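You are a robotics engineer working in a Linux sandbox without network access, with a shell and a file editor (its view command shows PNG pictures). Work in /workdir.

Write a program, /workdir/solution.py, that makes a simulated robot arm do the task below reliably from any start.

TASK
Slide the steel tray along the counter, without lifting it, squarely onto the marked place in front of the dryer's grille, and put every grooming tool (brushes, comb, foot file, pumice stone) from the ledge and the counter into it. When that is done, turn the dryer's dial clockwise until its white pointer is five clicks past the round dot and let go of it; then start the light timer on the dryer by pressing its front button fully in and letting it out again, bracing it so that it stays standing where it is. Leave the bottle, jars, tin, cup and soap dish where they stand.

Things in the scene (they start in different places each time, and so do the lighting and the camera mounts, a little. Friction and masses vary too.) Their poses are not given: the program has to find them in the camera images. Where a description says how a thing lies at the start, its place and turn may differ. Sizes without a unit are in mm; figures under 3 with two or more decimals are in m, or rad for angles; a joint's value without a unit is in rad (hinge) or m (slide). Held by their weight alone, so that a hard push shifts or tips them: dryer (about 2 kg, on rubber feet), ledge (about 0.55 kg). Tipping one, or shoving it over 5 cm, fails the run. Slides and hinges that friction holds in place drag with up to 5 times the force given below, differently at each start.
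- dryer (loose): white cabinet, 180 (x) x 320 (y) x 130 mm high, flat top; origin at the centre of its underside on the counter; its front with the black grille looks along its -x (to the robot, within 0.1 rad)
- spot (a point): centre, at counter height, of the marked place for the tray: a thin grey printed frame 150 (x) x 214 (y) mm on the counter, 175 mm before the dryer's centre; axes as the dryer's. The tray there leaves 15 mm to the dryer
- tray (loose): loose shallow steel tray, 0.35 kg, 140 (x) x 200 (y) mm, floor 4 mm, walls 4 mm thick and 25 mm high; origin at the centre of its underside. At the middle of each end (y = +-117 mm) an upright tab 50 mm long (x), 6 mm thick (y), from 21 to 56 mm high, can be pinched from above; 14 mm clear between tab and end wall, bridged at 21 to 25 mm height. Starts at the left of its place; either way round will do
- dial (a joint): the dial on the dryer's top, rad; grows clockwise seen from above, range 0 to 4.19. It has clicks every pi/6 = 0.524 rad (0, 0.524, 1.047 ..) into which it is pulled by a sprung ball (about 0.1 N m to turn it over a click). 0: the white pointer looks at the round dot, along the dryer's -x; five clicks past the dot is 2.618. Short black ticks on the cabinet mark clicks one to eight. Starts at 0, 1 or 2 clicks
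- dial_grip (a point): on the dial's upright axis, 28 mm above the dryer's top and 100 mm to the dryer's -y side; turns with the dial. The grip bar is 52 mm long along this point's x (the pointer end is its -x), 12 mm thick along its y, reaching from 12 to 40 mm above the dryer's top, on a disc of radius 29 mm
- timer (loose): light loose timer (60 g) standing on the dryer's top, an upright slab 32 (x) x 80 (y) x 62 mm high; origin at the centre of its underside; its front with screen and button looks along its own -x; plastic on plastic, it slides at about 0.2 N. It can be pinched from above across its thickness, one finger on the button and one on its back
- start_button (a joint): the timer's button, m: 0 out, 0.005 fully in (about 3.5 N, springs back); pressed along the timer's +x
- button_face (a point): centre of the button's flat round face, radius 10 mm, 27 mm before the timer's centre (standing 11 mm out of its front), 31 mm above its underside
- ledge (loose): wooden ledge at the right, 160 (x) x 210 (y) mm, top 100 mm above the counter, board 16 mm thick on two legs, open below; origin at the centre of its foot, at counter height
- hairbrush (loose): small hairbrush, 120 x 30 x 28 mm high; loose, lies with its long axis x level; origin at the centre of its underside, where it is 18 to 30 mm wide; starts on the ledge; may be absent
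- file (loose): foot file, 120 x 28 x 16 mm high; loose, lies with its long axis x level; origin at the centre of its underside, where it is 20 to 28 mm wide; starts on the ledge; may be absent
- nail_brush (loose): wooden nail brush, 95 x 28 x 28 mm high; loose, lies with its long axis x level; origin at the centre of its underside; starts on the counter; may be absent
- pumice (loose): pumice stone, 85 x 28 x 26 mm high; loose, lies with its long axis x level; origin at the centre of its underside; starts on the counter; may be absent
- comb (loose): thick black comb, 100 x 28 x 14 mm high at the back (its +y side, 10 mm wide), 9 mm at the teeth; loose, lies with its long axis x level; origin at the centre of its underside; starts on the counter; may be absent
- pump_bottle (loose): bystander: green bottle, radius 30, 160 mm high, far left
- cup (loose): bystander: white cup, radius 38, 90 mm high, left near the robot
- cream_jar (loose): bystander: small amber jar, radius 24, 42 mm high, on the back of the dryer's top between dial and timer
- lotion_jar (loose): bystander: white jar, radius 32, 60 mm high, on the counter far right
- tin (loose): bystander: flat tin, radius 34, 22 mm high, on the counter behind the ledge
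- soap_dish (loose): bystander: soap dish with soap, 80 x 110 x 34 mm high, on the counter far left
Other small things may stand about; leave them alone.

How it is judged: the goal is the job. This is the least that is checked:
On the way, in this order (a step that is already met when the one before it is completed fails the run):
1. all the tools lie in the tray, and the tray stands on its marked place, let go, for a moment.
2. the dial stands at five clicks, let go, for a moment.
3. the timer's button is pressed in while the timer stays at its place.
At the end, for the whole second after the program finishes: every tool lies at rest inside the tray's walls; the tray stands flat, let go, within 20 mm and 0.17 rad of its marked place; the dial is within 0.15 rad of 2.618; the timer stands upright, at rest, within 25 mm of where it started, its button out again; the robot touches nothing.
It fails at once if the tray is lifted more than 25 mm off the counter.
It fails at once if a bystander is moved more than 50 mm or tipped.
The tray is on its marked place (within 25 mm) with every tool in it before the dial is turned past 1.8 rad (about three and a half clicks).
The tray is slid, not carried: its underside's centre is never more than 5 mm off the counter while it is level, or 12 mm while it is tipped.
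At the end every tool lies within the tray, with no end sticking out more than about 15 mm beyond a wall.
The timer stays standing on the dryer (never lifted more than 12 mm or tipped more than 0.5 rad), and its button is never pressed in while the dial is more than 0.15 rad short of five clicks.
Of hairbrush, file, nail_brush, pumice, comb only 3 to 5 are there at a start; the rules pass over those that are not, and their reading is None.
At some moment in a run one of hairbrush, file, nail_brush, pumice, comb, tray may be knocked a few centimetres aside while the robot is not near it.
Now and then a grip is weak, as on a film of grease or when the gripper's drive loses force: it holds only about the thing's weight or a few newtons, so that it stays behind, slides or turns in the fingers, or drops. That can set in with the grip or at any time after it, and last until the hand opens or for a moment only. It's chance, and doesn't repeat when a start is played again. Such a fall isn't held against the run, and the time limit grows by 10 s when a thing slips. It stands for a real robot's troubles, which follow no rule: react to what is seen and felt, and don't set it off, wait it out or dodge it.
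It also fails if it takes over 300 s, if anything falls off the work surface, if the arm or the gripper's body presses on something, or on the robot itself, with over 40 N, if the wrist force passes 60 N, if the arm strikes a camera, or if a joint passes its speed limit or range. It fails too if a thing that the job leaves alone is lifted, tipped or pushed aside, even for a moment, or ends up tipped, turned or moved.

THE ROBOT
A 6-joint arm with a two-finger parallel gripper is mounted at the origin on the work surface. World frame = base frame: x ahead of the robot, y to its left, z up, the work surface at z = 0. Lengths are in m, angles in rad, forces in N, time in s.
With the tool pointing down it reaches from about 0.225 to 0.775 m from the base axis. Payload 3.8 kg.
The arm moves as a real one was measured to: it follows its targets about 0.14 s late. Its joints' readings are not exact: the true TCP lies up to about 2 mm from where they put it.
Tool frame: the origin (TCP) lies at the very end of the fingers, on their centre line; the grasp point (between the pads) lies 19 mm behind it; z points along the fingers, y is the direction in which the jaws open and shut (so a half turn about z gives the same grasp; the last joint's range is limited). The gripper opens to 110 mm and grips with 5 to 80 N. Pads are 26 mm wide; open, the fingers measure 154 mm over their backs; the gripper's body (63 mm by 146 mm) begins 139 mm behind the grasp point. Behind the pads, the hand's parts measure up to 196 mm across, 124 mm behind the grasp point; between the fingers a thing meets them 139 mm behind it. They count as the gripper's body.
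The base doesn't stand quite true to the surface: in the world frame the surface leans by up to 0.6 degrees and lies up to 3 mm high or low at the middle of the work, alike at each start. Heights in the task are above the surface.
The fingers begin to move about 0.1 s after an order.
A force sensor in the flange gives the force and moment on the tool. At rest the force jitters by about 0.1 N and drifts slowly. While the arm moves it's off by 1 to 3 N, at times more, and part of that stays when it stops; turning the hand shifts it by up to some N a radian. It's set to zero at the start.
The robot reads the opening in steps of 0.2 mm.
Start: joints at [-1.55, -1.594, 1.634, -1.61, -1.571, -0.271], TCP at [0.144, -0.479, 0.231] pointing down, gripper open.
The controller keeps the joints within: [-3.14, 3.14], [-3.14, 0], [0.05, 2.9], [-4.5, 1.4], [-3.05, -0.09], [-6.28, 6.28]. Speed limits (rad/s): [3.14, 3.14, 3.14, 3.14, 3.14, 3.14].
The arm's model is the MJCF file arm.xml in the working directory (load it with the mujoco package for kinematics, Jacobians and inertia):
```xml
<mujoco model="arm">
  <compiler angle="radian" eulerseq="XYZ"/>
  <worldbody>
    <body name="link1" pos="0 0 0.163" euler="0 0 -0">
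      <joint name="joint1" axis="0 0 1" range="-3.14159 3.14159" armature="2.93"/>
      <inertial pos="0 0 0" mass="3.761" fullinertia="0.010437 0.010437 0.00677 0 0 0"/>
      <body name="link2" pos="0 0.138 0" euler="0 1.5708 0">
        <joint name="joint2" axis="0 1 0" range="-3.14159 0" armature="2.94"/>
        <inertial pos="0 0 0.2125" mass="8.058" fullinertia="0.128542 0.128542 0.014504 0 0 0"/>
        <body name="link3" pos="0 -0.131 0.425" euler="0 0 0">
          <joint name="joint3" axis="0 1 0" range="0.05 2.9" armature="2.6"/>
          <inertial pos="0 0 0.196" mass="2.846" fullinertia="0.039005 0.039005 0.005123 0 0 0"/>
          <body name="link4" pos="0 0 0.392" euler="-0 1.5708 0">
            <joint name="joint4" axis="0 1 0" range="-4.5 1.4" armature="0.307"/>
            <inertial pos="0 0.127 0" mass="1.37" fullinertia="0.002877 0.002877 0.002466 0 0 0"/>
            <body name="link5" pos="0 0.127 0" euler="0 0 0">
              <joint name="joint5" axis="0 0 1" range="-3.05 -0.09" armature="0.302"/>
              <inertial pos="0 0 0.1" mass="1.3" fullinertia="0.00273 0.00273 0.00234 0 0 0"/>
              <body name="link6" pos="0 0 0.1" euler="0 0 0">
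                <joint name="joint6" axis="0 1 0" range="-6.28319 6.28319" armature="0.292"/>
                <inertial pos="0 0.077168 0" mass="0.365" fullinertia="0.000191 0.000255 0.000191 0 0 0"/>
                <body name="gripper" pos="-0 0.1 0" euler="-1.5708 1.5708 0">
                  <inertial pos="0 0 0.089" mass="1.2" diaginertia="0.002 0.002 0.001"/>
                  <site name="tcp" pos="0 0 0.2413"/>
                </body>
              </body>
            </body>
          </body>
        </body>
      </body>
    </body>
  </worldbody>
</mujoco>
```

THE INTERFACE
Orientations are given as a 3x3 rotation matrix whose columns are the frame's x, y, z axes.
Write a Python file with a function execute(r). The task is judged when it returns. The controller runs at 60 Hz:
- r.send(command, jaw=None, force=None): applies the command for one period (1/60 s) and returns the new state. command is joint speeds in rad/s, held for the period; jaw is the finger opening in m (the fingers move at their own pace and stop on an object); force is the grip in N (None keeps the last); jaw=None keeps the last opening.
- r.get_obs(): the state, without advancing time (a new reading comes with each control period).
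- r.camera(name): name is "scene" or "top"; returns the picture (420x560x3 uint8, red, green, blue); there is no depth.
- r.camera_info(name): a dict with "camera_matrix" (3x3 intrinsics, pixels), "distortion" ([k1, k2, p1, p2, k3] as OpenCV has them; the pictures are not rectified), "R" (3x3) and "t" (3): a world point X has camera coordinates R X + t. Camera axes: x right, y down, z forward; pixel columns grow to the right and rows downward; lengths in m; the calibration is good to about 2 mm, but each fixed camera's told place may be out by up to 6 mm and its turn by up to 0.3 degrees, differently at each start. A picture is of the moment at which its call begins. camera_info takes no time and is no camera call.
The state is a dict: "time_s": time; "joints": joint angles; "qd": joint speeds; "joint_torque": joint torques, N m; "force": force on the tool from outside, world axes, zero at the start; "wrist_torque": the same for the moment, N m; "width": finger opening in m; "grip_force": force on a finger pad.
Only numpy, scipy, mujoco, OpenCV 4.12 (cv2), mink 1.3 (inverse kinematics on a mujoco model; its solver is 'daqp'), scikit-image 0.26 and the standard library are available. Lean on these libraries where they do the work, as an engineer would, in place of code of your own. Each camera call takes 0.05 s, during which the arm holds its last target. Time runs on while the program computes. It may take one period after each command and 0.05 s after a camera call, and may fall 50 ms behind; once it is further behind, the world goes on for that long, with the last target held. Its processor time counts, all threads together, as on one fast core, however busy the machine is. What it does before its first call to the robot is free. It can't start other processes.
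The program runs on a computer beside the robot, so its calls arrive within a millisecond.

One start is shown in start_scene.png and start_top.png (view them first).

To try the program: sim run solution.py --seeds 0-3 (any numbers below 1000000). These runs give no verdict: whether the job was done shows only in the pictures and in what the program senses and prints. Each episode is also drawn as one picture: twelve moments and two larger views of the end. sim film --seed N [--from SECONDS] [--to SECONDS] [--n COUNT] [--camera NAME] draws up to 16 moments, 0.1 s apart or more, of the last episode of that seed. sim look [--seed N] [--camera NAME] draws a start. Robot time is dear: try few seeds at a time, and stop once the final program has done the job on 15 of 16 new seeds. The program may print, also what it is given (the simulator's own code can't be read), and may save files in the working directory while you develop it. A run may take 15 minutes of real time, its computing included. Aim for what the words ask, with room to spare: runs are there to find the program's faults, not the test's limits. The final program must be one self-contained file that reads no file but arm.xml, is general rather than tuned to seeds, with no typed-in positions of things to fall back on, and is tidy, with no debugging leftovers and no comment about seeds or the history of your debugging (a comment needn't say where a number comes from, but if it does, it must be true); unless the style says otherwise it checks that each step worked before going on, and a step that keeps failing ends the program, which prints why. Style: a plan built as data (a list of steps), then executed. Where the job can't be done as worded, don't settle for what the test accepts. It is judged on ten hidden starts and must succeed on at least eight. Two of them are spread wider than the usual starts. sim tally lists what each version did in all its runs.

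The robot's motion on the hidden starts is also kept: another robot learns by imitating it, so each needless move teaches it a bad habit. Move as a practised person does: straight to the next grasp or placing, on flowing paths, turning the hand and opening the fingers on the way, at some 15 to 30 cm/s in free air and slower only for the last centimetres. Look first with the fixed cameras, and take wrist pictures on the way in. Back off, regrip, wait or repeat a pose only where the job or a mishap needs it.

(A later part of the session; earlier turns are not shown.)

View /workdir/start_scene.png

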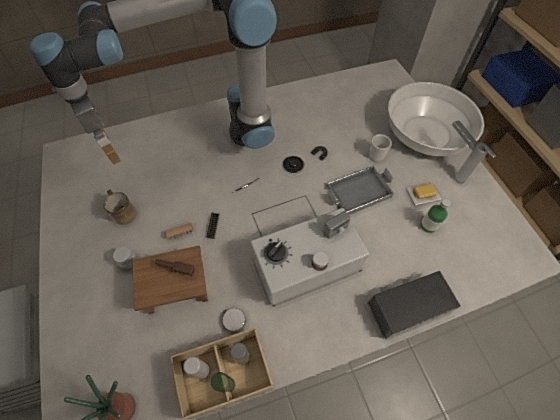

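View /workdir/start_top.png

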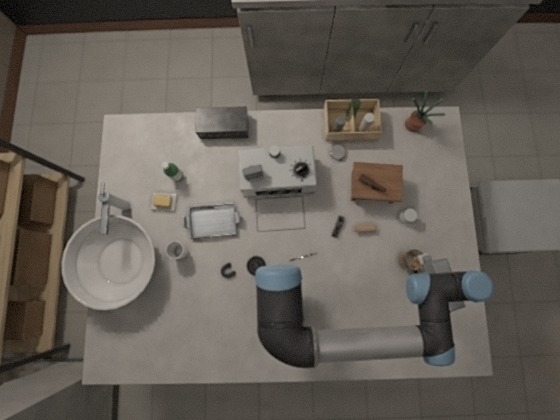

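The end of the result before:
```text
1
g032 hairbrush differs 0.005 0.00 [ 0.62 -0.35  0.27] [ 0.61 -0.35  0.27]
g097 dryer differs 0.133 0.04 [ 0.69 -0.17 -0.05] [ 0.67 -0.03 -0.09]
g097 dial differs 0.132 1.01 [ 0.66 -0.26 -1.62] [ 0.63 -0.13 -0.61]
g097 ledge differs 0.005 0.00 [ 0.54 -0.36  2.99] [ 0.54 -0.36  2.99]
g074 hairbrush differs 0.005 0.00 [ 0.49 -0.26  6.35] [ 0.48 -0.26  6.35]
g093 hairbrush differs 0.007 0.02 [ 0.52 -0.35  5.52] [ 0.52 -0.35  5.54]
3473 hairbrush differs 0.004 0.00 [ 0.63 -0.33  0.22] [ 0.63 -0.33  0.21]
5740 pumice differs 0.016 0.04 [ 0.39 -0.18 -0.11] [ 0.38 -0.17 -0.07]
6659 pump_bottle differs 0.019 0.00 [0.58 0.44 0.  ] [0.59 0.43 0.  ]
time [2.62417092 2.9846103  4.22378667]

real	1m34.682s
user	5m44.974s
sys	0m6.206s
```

```bash
cd /workdir && export OPENBLAS_NUM_THREADS=1 OMP_NUM_THREADS=1 && cat dev/dry.py; time python dev/dry.py 'data/g0[0-9][0-9].pkl' 2>&1 | tail -130
```

```text
import sys,glob,pickle,time,io,contextlib; sys.path.insert(0,'/workdir')
import numpy as np, solution as so
from multiprocessing import Pool
class Fake:
    def __init__(s,d): s.d=d; s.q=d['obs']['joints'].copy(); s.t=0; s.w=.11; s.jaw=.11; s.gf=0; s.L=[]; s.job=None; s.cpu=None; s.gaps=[]; s.k=0; s.obj=0
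    def get_obs(s): return dict(joints=s.q.copy(),force=np.zeros(3),time_s=s.t,width=s.w,grip_force=s.gf)
    def send(s,v,jaw=None,force=None):
        if s.cpu and time.process_time()-s.cpu>.05: s.gaps.append((round(s.t,1),round(time.process_time()-s.cpu,2)))
        s.q=s.q+v/60; s.t+=1/60
        J=s.job; p=J.arm.pose
        stop=.037 if p[2]>.13 and np.linalg.norm(p[:2]-J.scene['timer'].pose[:2])<.03 else .012 if np.linalg.norm(p[:2]-J.scene['dial'].pose[:2])<.02 and p[2]<.15 else .004 if abs(p[2]-.034)<1e-4 else .028
        if s.gf==0: s.obj=min(stop,s.w)
        s.w=max(s.w+np.clip(jaw-s.w,-.004,.004),s.obj if jaw<s.w else 0); s.gf=force if jaw<s.w-.001 and s.w<=s.obj+1e-6 else 0
        s.L.append(np.r_[s.t,s.q,v,p,s.w,np.linalg.norm(J.arm.hand(s.q)[0]-p[:3]),so.clearance(so.placed(p,so.hand_points(s.w,.01)),J.scene.others('tray','dial','timer','ledge','dryer',*so.TOOLS))[0],so.clearance(so.placed(p,so.hand_points(s.w,.01)[lambda_(s.w)]),[J.scene[n] for n in('ledge','dryer')])[0]])
        s.cpu=time.process_time(); return s.get_obs()
    def camera_info(s,c): return s.d[c+'_info']
    def camera(s,c): s.k+=1; return s.d[c][s.k%len(s.d[c])]
def lambda_(w): return so.hand_points(w,.01)[:,2]<-.025
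def one(f):
    r=Fake(pickle.load(open(f,'rb'))); init=so.Job.__init__
    def i2(self,rb): init(self,rb); r.job=self
    so.Job.__init__=i2; sm=so.Scene.seems_moved; rd=so.Job.read_dial
    so.Scene.seems_moved=lambda s,n,v: sm(s,n,v) and False
    ft=so.Scene.find_tray; so.Scene.find_tray=lambda s,v: True; so.Job.read_dial=lambda s: setattr(s.scene,'clicks',5)
    b=io.StringIO()
    try:
      with contextlib.redirect_stdout(b): so.execute(r)
    finally: so.Job.__init__=init; so.Scene.seems_moved=sm; so.Job.read_dial=rd
    L=np.array(r.L)
    return '%s T %.1f vmax %.2f q6 %.1f..%.1f q3min %.2f ikerr %.4f room %.3f %.3f zmax %.2f gaps %s\n'%(f[-8:-4],r.t,np.abs(L[:,7:13]).max(),L[:,6].min(),L[:,6].max(),L[:,3].min(),L[:,20].max(),L[:,21].min(),L[:,22].min(),L[200:,15].max(),r.gaps)+''.join(l+'\n' for l in b.getvalue().splitlines() if 'done' not in l),L
if __name__=='__main__':
    R=Pool(4).map(one,sorted(glob.glob(sys.argv[1])))
    for r in R: print(r[0],end='')
    import cv2
    ims=[]
    for _,L in R[:4]:
        im=np.full((900,1000,3),255,np.uint8); P=L[:,13:16]; v=np.linalg.norm(np.diff(P,axis=0),axis=1)*60
        for pts in (np.c_[500-P[:,1]*900,650-P[:,0]*900-0],np.c_[500-P[:,1]*900,780-P[:,2]*900],np.c_[L[1:,0]*22,895-v*350]): cv2.polylines(im,[(pts*16).astype(np.int32)],0,(200,0,0),1,16,4)
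        ims.append(im)
    ims+=[ims[0]]*(4-len(ims)); cv2.imwrite('/tmp/c.png',np.vstack([np.hstack(ims[:2]),np.hstack(ims[2:])]))
g000 T 35.9 vmax 1.63 q6 -1.7..2.2 q3min 1.15 ikerr 0.0000 room 0.010 0.003 zmax 0.26 gaps [(17.1, 0.05), (22.5, 0.07)]
g001 T 40.1 vmax 1.30 q6 -1.3..2.3 q3min 1.19 ikerr 0.0000 room 0.030 0.020 zmax 0.23 gaps [(8.5, 0.05), (23.4, 0.06), (27.8, 0.06), (32.2, 0.06)]
g002 T 32.0 vmax 1.30 q6 -1.9..2.4 q3min 1.18 ikerr 0.0000 room 0.007 0.030 zmax 0.23 gaps []
g003 T 43.0 vmax 1.30 q6 -1.8..2.2 q3min 1.31 ikerr 0.0000 room 0.011 0.019 zmax 0.23 gaps [(30.3, 0.06), (35.0, 0.05)]
g004 T 40.9 vmax 1.30 q6 -1.0..2.3 q3min 1.08 ikerr 0.0000 room 0.030 0.030 zmax 0.23 gaps [(28.6, 0.06), (33.3, 0.06)]
g005 T 34.6 vmax 1.30 q6 -1.0..2.3 q3min 1.29 ikerr 0.0000 room 0.008 0.017 zmax 0.23 gaps []
g006 T 42.0 vmax 1.30 q6 -1.1..2.4 q3min 1.05 ikerr 0.0000 room 0.008 0.020 zmax 0.26 gaps [(29.7, 0.05), (35.1, 0.05), (40.2, 0.05)]
g007 T 36.3 vmax 1.62 q6 -2.2..2.4 q3min 1.16 ikerr 0.0000 room 0.016 0.007 zmax 0.23 gaps [(22.9, 0.05), (34.7, 0.07)]
g008 T 29.4 vmax 1.32 q6 -1.5..2.3 q3min 1.18 ikerr 0.0001 room 0.007 0.009 zmax 0.23 gaps [(15.0, 0.06), (17.6, 0.05)]
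g009 T 36.0 vmax 1.30 q6 -1.4..2.3 q3min 1.38 ikerr 0.0000 room 0.017 0.027 zmax 0.23 gaps []
g010 T 41.9 vmax 1.30 q6 -1.0..2.3 q3min 1.27 ikerr 0.0000 room 0.030 0.018 zmax 0.23 gaps [(23.6, 0.08), (29.1, 0.1), (34.4, 0.07)]
g011 T 42.3 vmax 1.51 q6 -2.6..2.3 q3min 1.30 ikerr 0.0001 room 0.006 0.007 zmax 0.23 gaps [(24.8, 0.06), (30.1, 0.06), (34.6, 0.07)]
g012 T 30.2 vmax 1.45 q6 -2.0..2.1 q3min 1.23 ikerr 0.0000 room 0.030 0.011 zmax 0.23 gaps []
g013 T 36.7 vmax 1.54 q6 -1.0..2.4 q3min 1.22 ikerr 0.0000 room 0.030 0.030 zmax 0.23 gaps [(7.2, 0.05), (28.7, 0.05), (35.1, 0.06)]
g014 T 42.7 vmax 1.57 q6 -2.5..2.4 q3min 1.18 ikerr 0.0001 room 0.030 0.015 zmax 0.23 gaps [(30.0, 0.06), (34.6, 0.06)]
g015 T 37.6 vmax 1.66 q6 -2.4..2.3 q3min 1.23 ikerr 0.0001 room 0.029 0.023 zmax 0.23 gaps [(24.2, 0.06), (29.2, 0.06)]
g016 T 36.3 vmax 1.53 q6 -2.2..2.2 q3min 1.15 ikerr 0.0001 room 0.015 -0.001 zmax 0.23 gaps [(20.5, 0.06), (23.3, 0.06), (28.7, 0.05)]
g017 T 41.0 vmax 1.30 q6 -1.6..2.2 q3min 1.14 ikerr 0.0000 room 0.030 0.023 zmax 0.23 gaps [(7.6, 0.05), (13.2, 0.07), (29.1, 0.06), (33.4, 0.06)]
g018 T 36.4 vmax 1.30 q6 -0.8..2.3 q3min 1.20 ikerr 0.0000 room 0.015 0.028 zmax 0.23 gaps []
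g019 T 42.1 vmax 1.56 q6 -1.8..2.4 q3min 0.99 ikerr 0.0001 room 0.030 0.019 zmax 0.23 gaps [(23.8, 0.07), (28.7, 0.08), (33.4, 0.07), (40.2, 0.06)]
g032 T 42.3 vmax 1.30 q6 -1.7..2.3 q3min 1.14 ikerr 0.0000 room 0.008 0.021 zmax 0.26 gaps [(13.4, 0.06), (30.2, 0.08), (35.7, 0.07), (40.6, 0.07)]
g033 T 36.2 vmax 1.30 q6 -1.3..2.1 q3min 1.37 ikerr 0.0000 room 0.030 0.028 zmax 0.23 gaps [(23.1, 0.05)]
g034 T 39.2 vmax 1.50 q6 -2.0..2.2 q3min 1.35 ikerr 0.0000 room 0.030 0.008 zmax 0.23 gaps []
g035 T 42.0 vmax 1.30 q6 -1.4..2.3 q3min 1.24 ikerr 0.0000 room 0.007 0.018 zmax 0.23 gaps [(29.0, 0.06), (34.5, 0.05)]
g036 T 41.5 vmax 1.30 q6 -1.4..2.4 q3min 1.09 ikerr 0.0001 room 0.030 0.006 zmax 0.23 gaps [(19.2, 0.05), (21.8, 0.06), (22.0, 0.12), (28.1, 0.07), (33.8, 0.07), (39.6, 0.05)]
g037 T 38.3 vmax 1.57 q6 -0.9..2.4 q3min 1.14 ikerr 0.0001 room 0.030 0.018 zmax 0.24 gaps [(7.4, 0.06), (18.4, 0.05), (24.1, 0.07)]
g038 T 32.4 vmax 1.39 q6 -0.4..2.3 q3min 1.06 ikerr 0.0000 room 0.030 0.018 zmax 0.24 gaps []
g039 T 40.6 vmax 1.44 q6 -0.8..2.3 q3min 1.20 ikerr 0.0001 room 0.007 0.018 zmax 0.23 gaps [(22.8, 0.05), (27.8, 0.06), (32.4, 0.06)]
g040 T 40.7 vmax 1.30 q6 -1.1..2.4 q3min 1.01 ikerr 0.0000 room 0.009 0.010 zmax 0.23 gaps [(19.5, 0.06), (21.7, 0.05), (21.9, 0.05), (24.4, 0.09), (27.5, 0.06), (32.9, 0.06)]
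g041 T 33.9 vmax 1.47 q6 -1.2..2.5 q3min 1.08 ikerr 0.0000 room 0.030 0.030 zmax 0.23 gaps []
g042 T 31.8 vmax 1.72 q6 -2.6..2.3 q3min 1.33 ikerr 0.0001 room 0.030 0.030 zmax 0.23 gaps [(30.1, 0.06)]
g043 T 36.1 vmax 1.42 q6 -1.0..2.3 q3min 1.03 ikerr 0.0000 room 0.010 0.028 zmax 0.24 gaps []
g044 T 32.4 vmax 1.54 q6 -0.9..2.3 q3min 1.17 ikerr 0.0001 room 0.020 0.022 zmax 0.23 gaps []
g045 T 41.4 vmax 1.43 q6 -1.6..2.4 q3min 1.21 ikerr 0.0001 room 0.030 0.030 zmax 0.24 gaps [(28.2, 0.06), (33.2, 0.06)]
g046 T 42.4 vmax 1.61 q6 -1.8..2.2 q3min 1.24 ikerr 0.0000 room 0.030 0.021 zmax 0.23 gaps [(19.4, 0.06), (24.5, 0.05), (24.6, 0.05), (29.6, 0.06), (34.5, 0.06)]
g047 T 32.4 vmax 1.30 q6 -1.3..2.3 q3min 1.17 ikerr 0.0000 room 0.012 0.030 zmax 0.23 gaps []
g048 T 30.9 vmax 1.67 q6 -0.5..2.2 q3min 1.11 ikerr 0.0001 room 0.016 0.030 zmax 0.23 gaps []
g049 T 31.9 vmax 1.30 q6 -0.7..2.3 q3min 1.33 ikerr 0.0001 room 0.009 0.030 zmax 0.23 gaps []
g050 T 40.5 vmax 1.65 q6 -1.9..2.2 q3min 1.27 ikerr 0.0001 room 0.030 0.007 zmax 0.23 gaps [(23.1, 0.05), (28.0, 0.06), (32.7, 0.06)]
g051 T 35.4 vmax 1.63 q6 -2.2..2.1 q3min 1.36 ikerr 0.0001 room 0.015 0.005 zmax 0.23 gaps []
g052 T 36.6 vmax 1.48 q6 -1.5..2.5 q3min 1.14 ikerr 0.0001 room 0.030 0.029 zmax 0.23 gaps [(18.3, 0.06), (28.1, 0.05)]
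g053 T 32.3 vmax 1.56 q6 -2.1..2.4 q3min 1.17 ikerr 0.0001 room 0.030 0.029 zmax 0.23 gaps []
g054 T 41.2 vmax 1.35 q6 -1.3..2.1 q3min 1.20 ikerr 0.0000 room 0.030 0.012 zmax 0.24 gaps [(24.1, 0.05), (24.2, 0.06), (28.4, 0.06), (33.1, 0.06)]
g055 T 33.0 vmax 1.30 q6 -0.5..2.3 q3min 1.12 ikerr 0.0000 room 0.030 0.030 zmax 0.23 gaps [(20.3, 0.06), (25.5, 0.06)]
g056 T 37.5 vmax 1.30 q6 -1.7..2.2 q3min 1.31 ikerr 0.0000 room 0.030 0.015 zmax 0.23 gaps [(25.0, 0.06)]
g057 T 39.8 vmax 2.00 q6 -2.3..2.3 q3min 1.24 ikerr 0.0001 room 0.007 0.008 zmax 0.26 gaps [(23.1, 0.05), (28.3, 0.08), (32.7, 0.07), (38.0, 0.06)]
g058 T 44.1 vmax 1.60 q6 -0.8..2.3 q3min 1.20 ikerr 0.0001 room 0.030 0.030 zmax 0.23 gaps [(25.4, 0.06), (30.9, 0.06), (36.1, 0.06)]
g059 T 32.2 vmax 1.50 q6 -2.1..2.2 q3min 1.30 ikerr 0.0001 room 0.005 0.022 zmax 0.23 gaps []
g060 T 38.7 vmax 1.31 q6 -2.4..2.4 q3min 1.20 ikerr 0.0000 room 0.030 0.030 zmax 0.23 gaps []
g061 T 31.0 vmax 1.49 q6 -0.5..2.3 q3min 1.09 ikerr 0.0000 room 0.023 0.020 zmax 0.23 gaps [(29.1, 0.05)]
g062 T 38.1 vmax 1.35 q6 -1.3..2.2 q3min 1.15 ikerr 0.0000 room 0.004 0.001 zmax 0.23 gaps [(25.5, 0.05)]
g063 T 41.7 vmax 1.45 q6 -0.7..2.1 q3min 1.22 ikerr 0.0000 room 0.022 0.030 zmax 0.26 gaps [(28.4, 0.06), (33.1, 0.05)]
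g064 T 30.1 vmax 1.30 q6 -0.7..2.4 q3min 1.09 ikerr 0.0000 room 0.019 0.030 zmax 0.23 gaps [(18.0, 0.06)]
g065 T 35.6 vmax 1.48 q6 -1.7..2.2 q3min 1.33 ikerr 0.0000 room 0.025 0.018 zmax 0.23 gaps []
g066 T 29.8 vmax 1.42 q6 -1.8..2.4 q3min 1.16 ikerr 0.0001 room 0.018 0.025 zmax 0.23 gaps []
g067 T 42.1 vmax 1.47 q6 -2.4..2.4 q3min 1.12 ikerr 0.0001 room 0.030 0.010 zmax 0.23 gaps [(28.7, 0.06), (34.4, 0.07)]
g068 T 36.6 vmax 1.54 q6 -2.3..2.3 q3min 1.19 ikerr 0.0000 room 0.030 0.013 zmax 0.23 gaps [(24.6, 0.07), (29.4, 0.07), (35.0, 0.06)]
g069 T 36.0 vmax 1.58 q6 -2.0..2.4 q3min 1.15 ikerr 0.0000 room 0.014 0.008 zmax 0.26 gaps []
g070 T 29.6 vmax 1.51 q6 -2.0..2.1 q3min 1.33 ikerr 0.0000 room 0.022 0.030 zmax 0.23 gaps []
g071 T 30.1 vmax 1.40 q6 -1.8..2.5 q3min 1.26 ikerr 0.0000 room 0.030 0.030 zmax 0.23 gaps []
g072 T 40.9 vmax 1.30 q6 -1.1..2.2 q3min 1.03 ikerr 0.0000 room 0.030 0.021 zmax 0.23 gaps [(28.2, 0.06), (32.6, 0.05), (39.0, 0.06)]
g073 T 39.6 vmax 1.75 q6 -2.4..2.3 q3min 1.15 ikerr 0.0000 room 0.030 0.005 zmax 0.23 gaps [(17.2, 0.07)]
g074 T 40.2 vmax 1.30 q6 -0.8..2.3 q3min 1.37 ikerr 0.0000 room 0.014 0.007 zmax 0.23 gaps [(28.1, 0.05)]
g075 T 31.3 vmax 1.39 q6 -1.8..2.2 q3min 1.24 ikerr 0.0000 room 0.020 0.019 zmax 0.23 gaps []
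g076 T 32.2 vmax 1.45 q6 -1.0..2.4 q3min 1.25 ikerr 0.0000 room 0.030 0.030 zmax 0.23 gaps []
g077 T 35.9 vmax 1.30 q6 -0.7..2.2 q3min 1.19 ikerr 0.0000 room 0.017 0.011 zmax 0.23 gaps []
g078 T 43.1 vmax 1.63 q6 -2.3..2.3 q3min 1.17 ikerr 0.0001 room 0.025 0.030 zmax 0.23 gaps [(25.0, 0.06), (30.5, 0.08), (35.2, 0.05)]
g079 T 42.1 vmax 1.51 q6 -1.4..2.3 q3min 1.17 ikerr 0.0001 room 0.011 0.012 zmax 0.23 gaps [(23.7, 0.07), (28.9, 0.08), (33.6, 0.07), (40.2, 0.05)]
g080 T 31.1 vmax 1.30 q6 -1.2..2.2 q3min 1.15 ikerr 0.0000 room 0.030 0.019 zmax 0.23 gaps []
g081 T 37.4 vmax 1.30 q6 -0.9..2.4 q3min 1.35 ikerr 0.0000 room 0.012 0.006 zmax 0.23 gaps []
g082 T 32.5 vmax 1.30 q6 -0.9..2.5 q3min 1.09 ikerr 0.0000 room 0.012 0.030 zmax 0.23 gaps []
g083 T 43.0 vmax 1.81 q6 -2.4..2.3 q3min 1.22 ikerr 0.0001 room 0.019 0.006 zmax 0.23 gaps [(29.7, 0.06), (34.7, 0.05)]
g084 T 31.8 vmax 1.46 q6 -1.1..2.1 q3min 1.42 ikerr 0.0000 room 0.030 0.027 zmax 0.26 gaps []
g085 T 38.0 vmax 1.52 q6 -2.5..2.3 q3min 1.12 ikerr 0.0001 room 0.029 0.030 zmax 0.23 gaps []
g086 T 31.1 vmax 1.30 q6 -1.4..2.2 q3min 1.23 ikerr 0.0000 room 0.019 0.028 zmax 0.23 gaps [(13.2, 0.07)]
g087 T 36.3 vmax 1.47 q6 -2.2..2.2 q3min 1.18 ikerr 0.0001 room 0.030 0.030 zmax 0.23 gaps []
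g088 T 31.2 vmax 1.30 q6 -1.2..2.4 q3min 1.22 ikerr 0.0000 room 0.030 0.017 zmax 0.23 gaps []
g089 T 32.4 vmax 1.30 q6 -1.3..2.4 q3min 1.14 ikerr 0.0001 room 0.010 0.019 zmax 0.23 gaps []
g090 T 39.6 vmax 1.30 q6 -2.0..2.4 q3min 1.26 ikerr 0.0001 room 0.006 0.017 zmax 0.23 gaps [(27.3, 0.06), (33.1, 0.05)]
g091 T 40.9 vmax 1.46 q6 -1.3..2.2 q3min 1.17 ikerr 0.0000 room 0.030 0.021 zmax 0.23 gaps [(22.5, 0.06), (27.3, 0.08), (32.1, 0.05)]
g092 T 38.0 vmax 1.30 q6 -1.1..2.3 q3min 1.21 ikerr 0.0000 room 0.030 0.026 zmax 0.23 gaps [(24.9, 0.05)]
g093 T 39.9 vmax 1.60 q6 -1.1..2.2 q3min 1.25 ikerr 0.0001 room 0.030 0.008 zmax 0.23 gaps [(26.8, 0.06), (31.3, 0.07)]
g094 T 39.7 vmax 1.51 q6 -1.6..2.3 q3min 1.11 ikerr 0.0000 room 0.017 0.015 zmax 0.23 gaps [(27.0, 0.05), (31.5, 0.06)]
g095 T 39.7 vmax 1.56 q6 -2.5..2.3 q3min 1.19 ikerr 0.0001 room 0.012 0.006 zmax 0.23 gaps [(28.2, 0.06), (33.0, 0.06)]
g096 T 41.5 vmax 1.30 q6 -1.0..2.4 q3min 1.09 ikerr 0.0000 room 0.030 0.012 zmax 0.23 gaps [(29.5, 0.06), (34.1, 0.05)]
g097 T 40.4 vmax 1.59 q6 -2.1..2.3 q3min 1.31 ikerr 0.0001 room 0.030 0.013 zmax 0.23 gaps [(27.2, 0.06), (32.3, 0.05)]
g098 T 33.4 vmax 1.50 q6 -0.5..2.3 q3min 1.34 ikerr 0.0000 room 0.006 0.028 zmax 0.23 gaps []
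g099 T 36.3 vmax 1.39 q6 -2.0..2.2 q3min 1.22 ikerr 0.0000 room 0.018 0.030 zmax 0.23 gaps []

real	2m4.013s
user	7m33.163s
sys	0m1.652s
```

```bash
cd /workdir && export OPENBLAS_NUM_THREADS=1 OMP_NUM_THREADS=1 && cat dev/wrap.py dev/ends.py dev/pk.py; sim run dev/wrap.py --seeds 104-106 2>&1 | tail -70
```

```text
import sys,pickle,os,time,traceback; sys.path.insert(0,'/workdir')
import numpy as np, solution as so
class Log:
    def __init__(s,r): s.r=r; s.L=[]; s.P=[]; s.job=None
    def get_obs(s): s.o=s.r.get_obs(); s.o0=s.o; return s.o
    def send(s,v,jaw=None,force=None):
        s.o=s.r.send(v,jaw=jaw,force=force); s.L.append((s.o,s.job.arm.pose.copy(),jaw,force)); return s.o
    def camera_info(s,c): return s.r.camera_info(c)
    def camera(s,c): im=s.r.camera(c); s.P.append((c,s.o,im)); return im
def execute(r):
    R=Log(r); init=so.Job.__init__; calls=[]
    def i2(self,rb): init(self,rb); R.job=self
    so.Job.__init__=i2
    sm=so.Scene.seems_moved; rf=so.Scene.refine; last=[None]
    def rf2(s,*a,**k): last[0]=rf(s,*a,**k); return last[0]
    def sm2(s,n,v):
        last[0]=None; m=sm(s,n,v); f=last[0]
        calls.append(dict(t=R.o['time_s'],name=n,things={k:(t.pose.copy(),t.z) for k,t in s.things.items()},pic=len(R.P),nv=len(v),moved=m,fit=f and (f.share,f.gain,f.visible,f.thing.pose-s[n].pose)))
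        return m
    so.Scene.refine=rf2; so.Scene.seems_moved=sm2
    try: so.execute(R)
    except Exception: traceback.print_exc(file=sys.stdout)
    S=R.job.scene; end={c:r.camera(c) for c in('scene','top')}
    tag='%04d'%(int(abs(r.camera_info('top')['t'][0])*1e7)%10000); print('log',tag)
    pickle.dump(dict(L=R.L,P=R.P,calls=calls,end=end,endobs=R.o,obs=R.o0,scene=[p[2] for p in R.P[:2]],top=[p[2] for p in R.P[2:4]],scene_info=r.camera_info('scene'),top_info=r.camera_info('top'),
       cams={c:(k.R,k.eye) for c,k in R.job.cameras.items()},things={k:(t.pose.copy(),t.z) for k,t in S.things.items()},spot=S.spot.pose,light=S.light),open('/workdir/data/r%s.pkl'%tag,'wb'))
from rep import *
ims=[]
for tag in sys.argv[1:]:
    d,J=load(tag); J.arm.state=d['endobs']
    for c in('scene','top'):
        v=View(J.cameras[c],d['end'][c].astype(np.float32),[]); a=crop(v,[],J.scene.spot.to_world([.09,0,.05]),55,4,False); cv2.putText(a,tag,(3,15),0,.6,(255,0,0)); ims.append(a)
sheet(ims,4,'/tmp/e.png')
from rep import *
for tag in sys.argv[1:]:
    d,J=load(tag); L=d['L']; t=np.array([l[0]['time_s'] for l in L]); F=np.array([l[0]['force'] for l in L])
    T=[]
    for l in L: J.arm.state=l[0]; T.append(J.arm.hand()[1]-J.arm.zeroed_R)
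    T=np.array(T); b=np.linalg.lstsq(T.reshape(-1,3),F.ravel(),rcond=1e-2)[0]; G=F-T@b; n=np.linalg.norm(G,axis=1); print(tag,'bias',b.round(1),end=' ')
    for _ in range(4):
        i=n.argmax()
        if n[i]<5: break
        print('| t%.2f'%t[i],G[i].round(0),'at',L[i][1][:3].round(3),end=' '); n[np.abs(t-t[i])<1]=0
    print()
seed 104: ran (39.11 s, 2.62 s of it while the program computed)
  peaks (forces smoothed over 0.04 s; joint_speed as a share of its limit): {'wrist_N': 3.66, 'joint_speed': 0.51}
  printed:
      7.9 s  done: slide the tray onto its place
     14.6 s  done: put the file in the tray
     20.8 s  done: put the hairbrush in the tray
     26.8 s  done: put the comb in the tray
     31.7 s  done: turn the dial to five clicks
     35.8 s  done: start the timer
     37.6 s  done: withdraw and check
    log 4623
seed 105: ran (38.09 s, 3.26 s of it while the program computed)
  peaks (forces smoothed over 0.04 s; joint_speed as a share of its limit): {'wrist_N': 5.99, 'joint_speed': 0.44}
  printed:
      8.7 s  done: slide the tray onto its place
     14.0 s  done: put the file in the tray
     20.1 s  done: put the hairbrush in the tray
     26.1 s  done: put the nail_brush in the tray
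     31.0 s  done: turn the dial to five clicks
     34.8 s  done: start the timer
     36.6 s  done: withdraw and check
    log 3473
seed 106: ran (53.38 s, 2.96 s of it while the program computed)
  peaks (forces smoothed over 0.04 s; joint_speed as a share of its limit): {'wrist_N': 4.81, 'joint_speed': 0.54}
  printed:
      9.1 s  done: slide the tray onto its place
     12.8 s  could not put the file in the tray: the tool slipped out of the fingers
     17.6 s  done: put the file in the tray
     23.0 s  done: put the hairbrush in the tray
     28.6 s  done: put the comb in the tray
     34.6 s  done: put the pumice in the tray
     41.3 s  done: put the nail_brush in the tray
     46.2 s  done: turn the dial to five clicks
     49.6 s  done: start the timer
     51.7 s  done: withdraw and check
    log 5460
seed 104 drawn, picture: /workdir/pics/film_118_104.png
seed 105 drawn, picture: /workdir/pics/film_118_105.png
seed 106 drawn, picture: /workdir/pics/film_118_106.png
3 run
```

View /workdir/pics/film_118_106.png

```bash
cd /workdir && export OPENBLAS_NUM_THREADS=1 OMP_NUM_THREADS=1 && python dev/ends.py 4623 3473 5460; python dev/pk.py 4623 3473 5460
```

View /tmp/e.png

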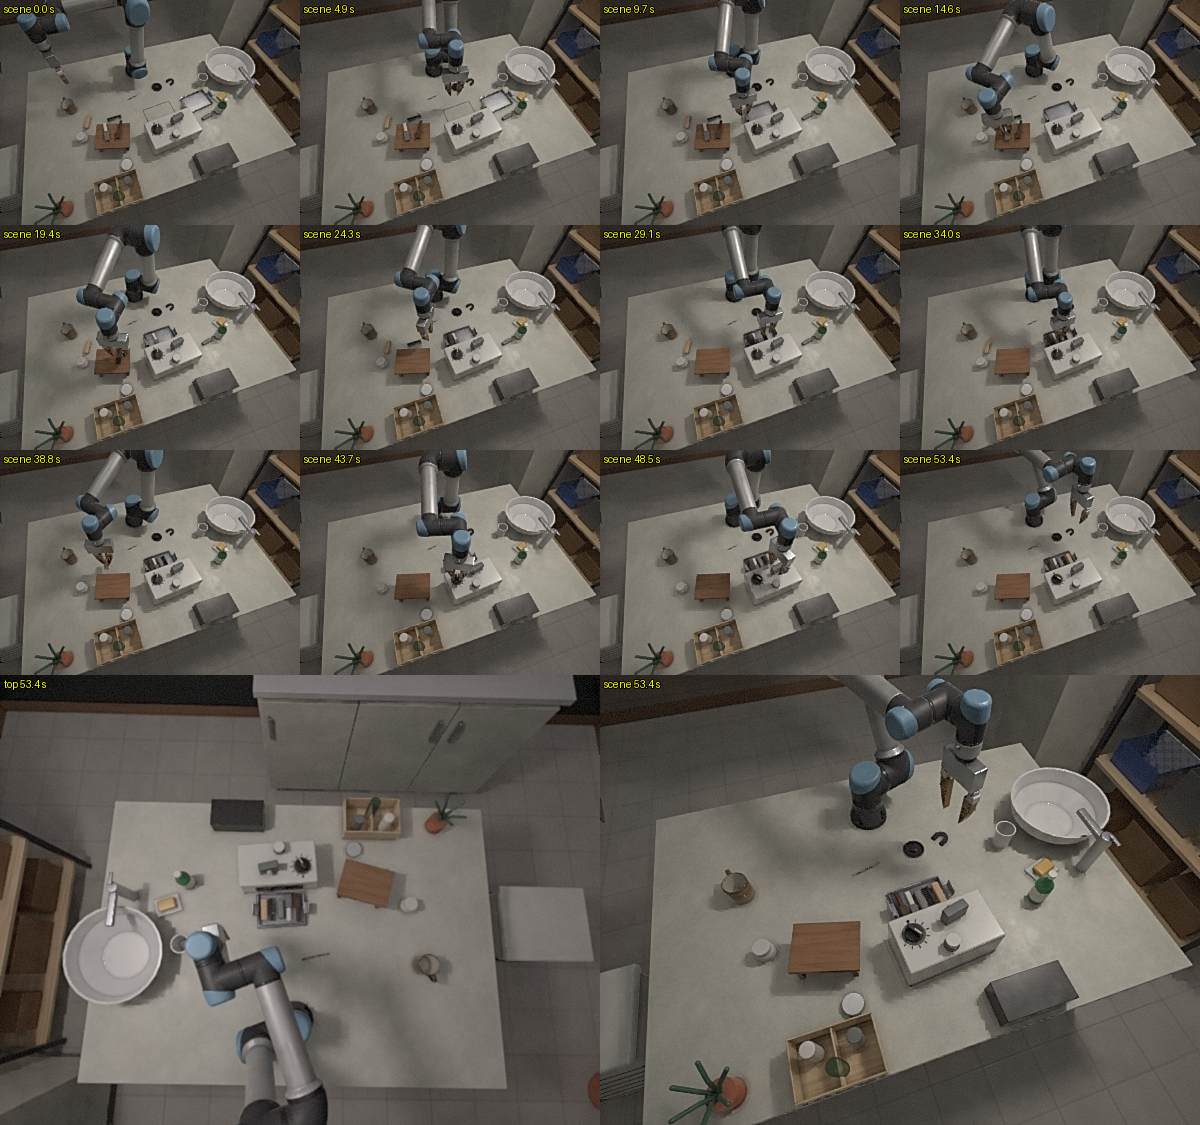

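```text
4623 bias [-1.1  2.   0.4] | t6.18 [1. 6. 0.] at [0.348 0.132 0.034] 
3473 bias [ 4.6  2.6 -7.4] | t28.73 [-5. -8.  1.] at [ 0.676 -0.057  0.147] | t6.76 [ 0. -7.  1.] at [0.39  0.089 0.034] 
5460 bias [ 4.3  0.9 -0.8] | t45.79 [-4.  2.  4.] at [ 0.615 -0.018  0.147] | t44.79 [-4. -2.  3.] at [ 0.617 -0.018  0.147]
```

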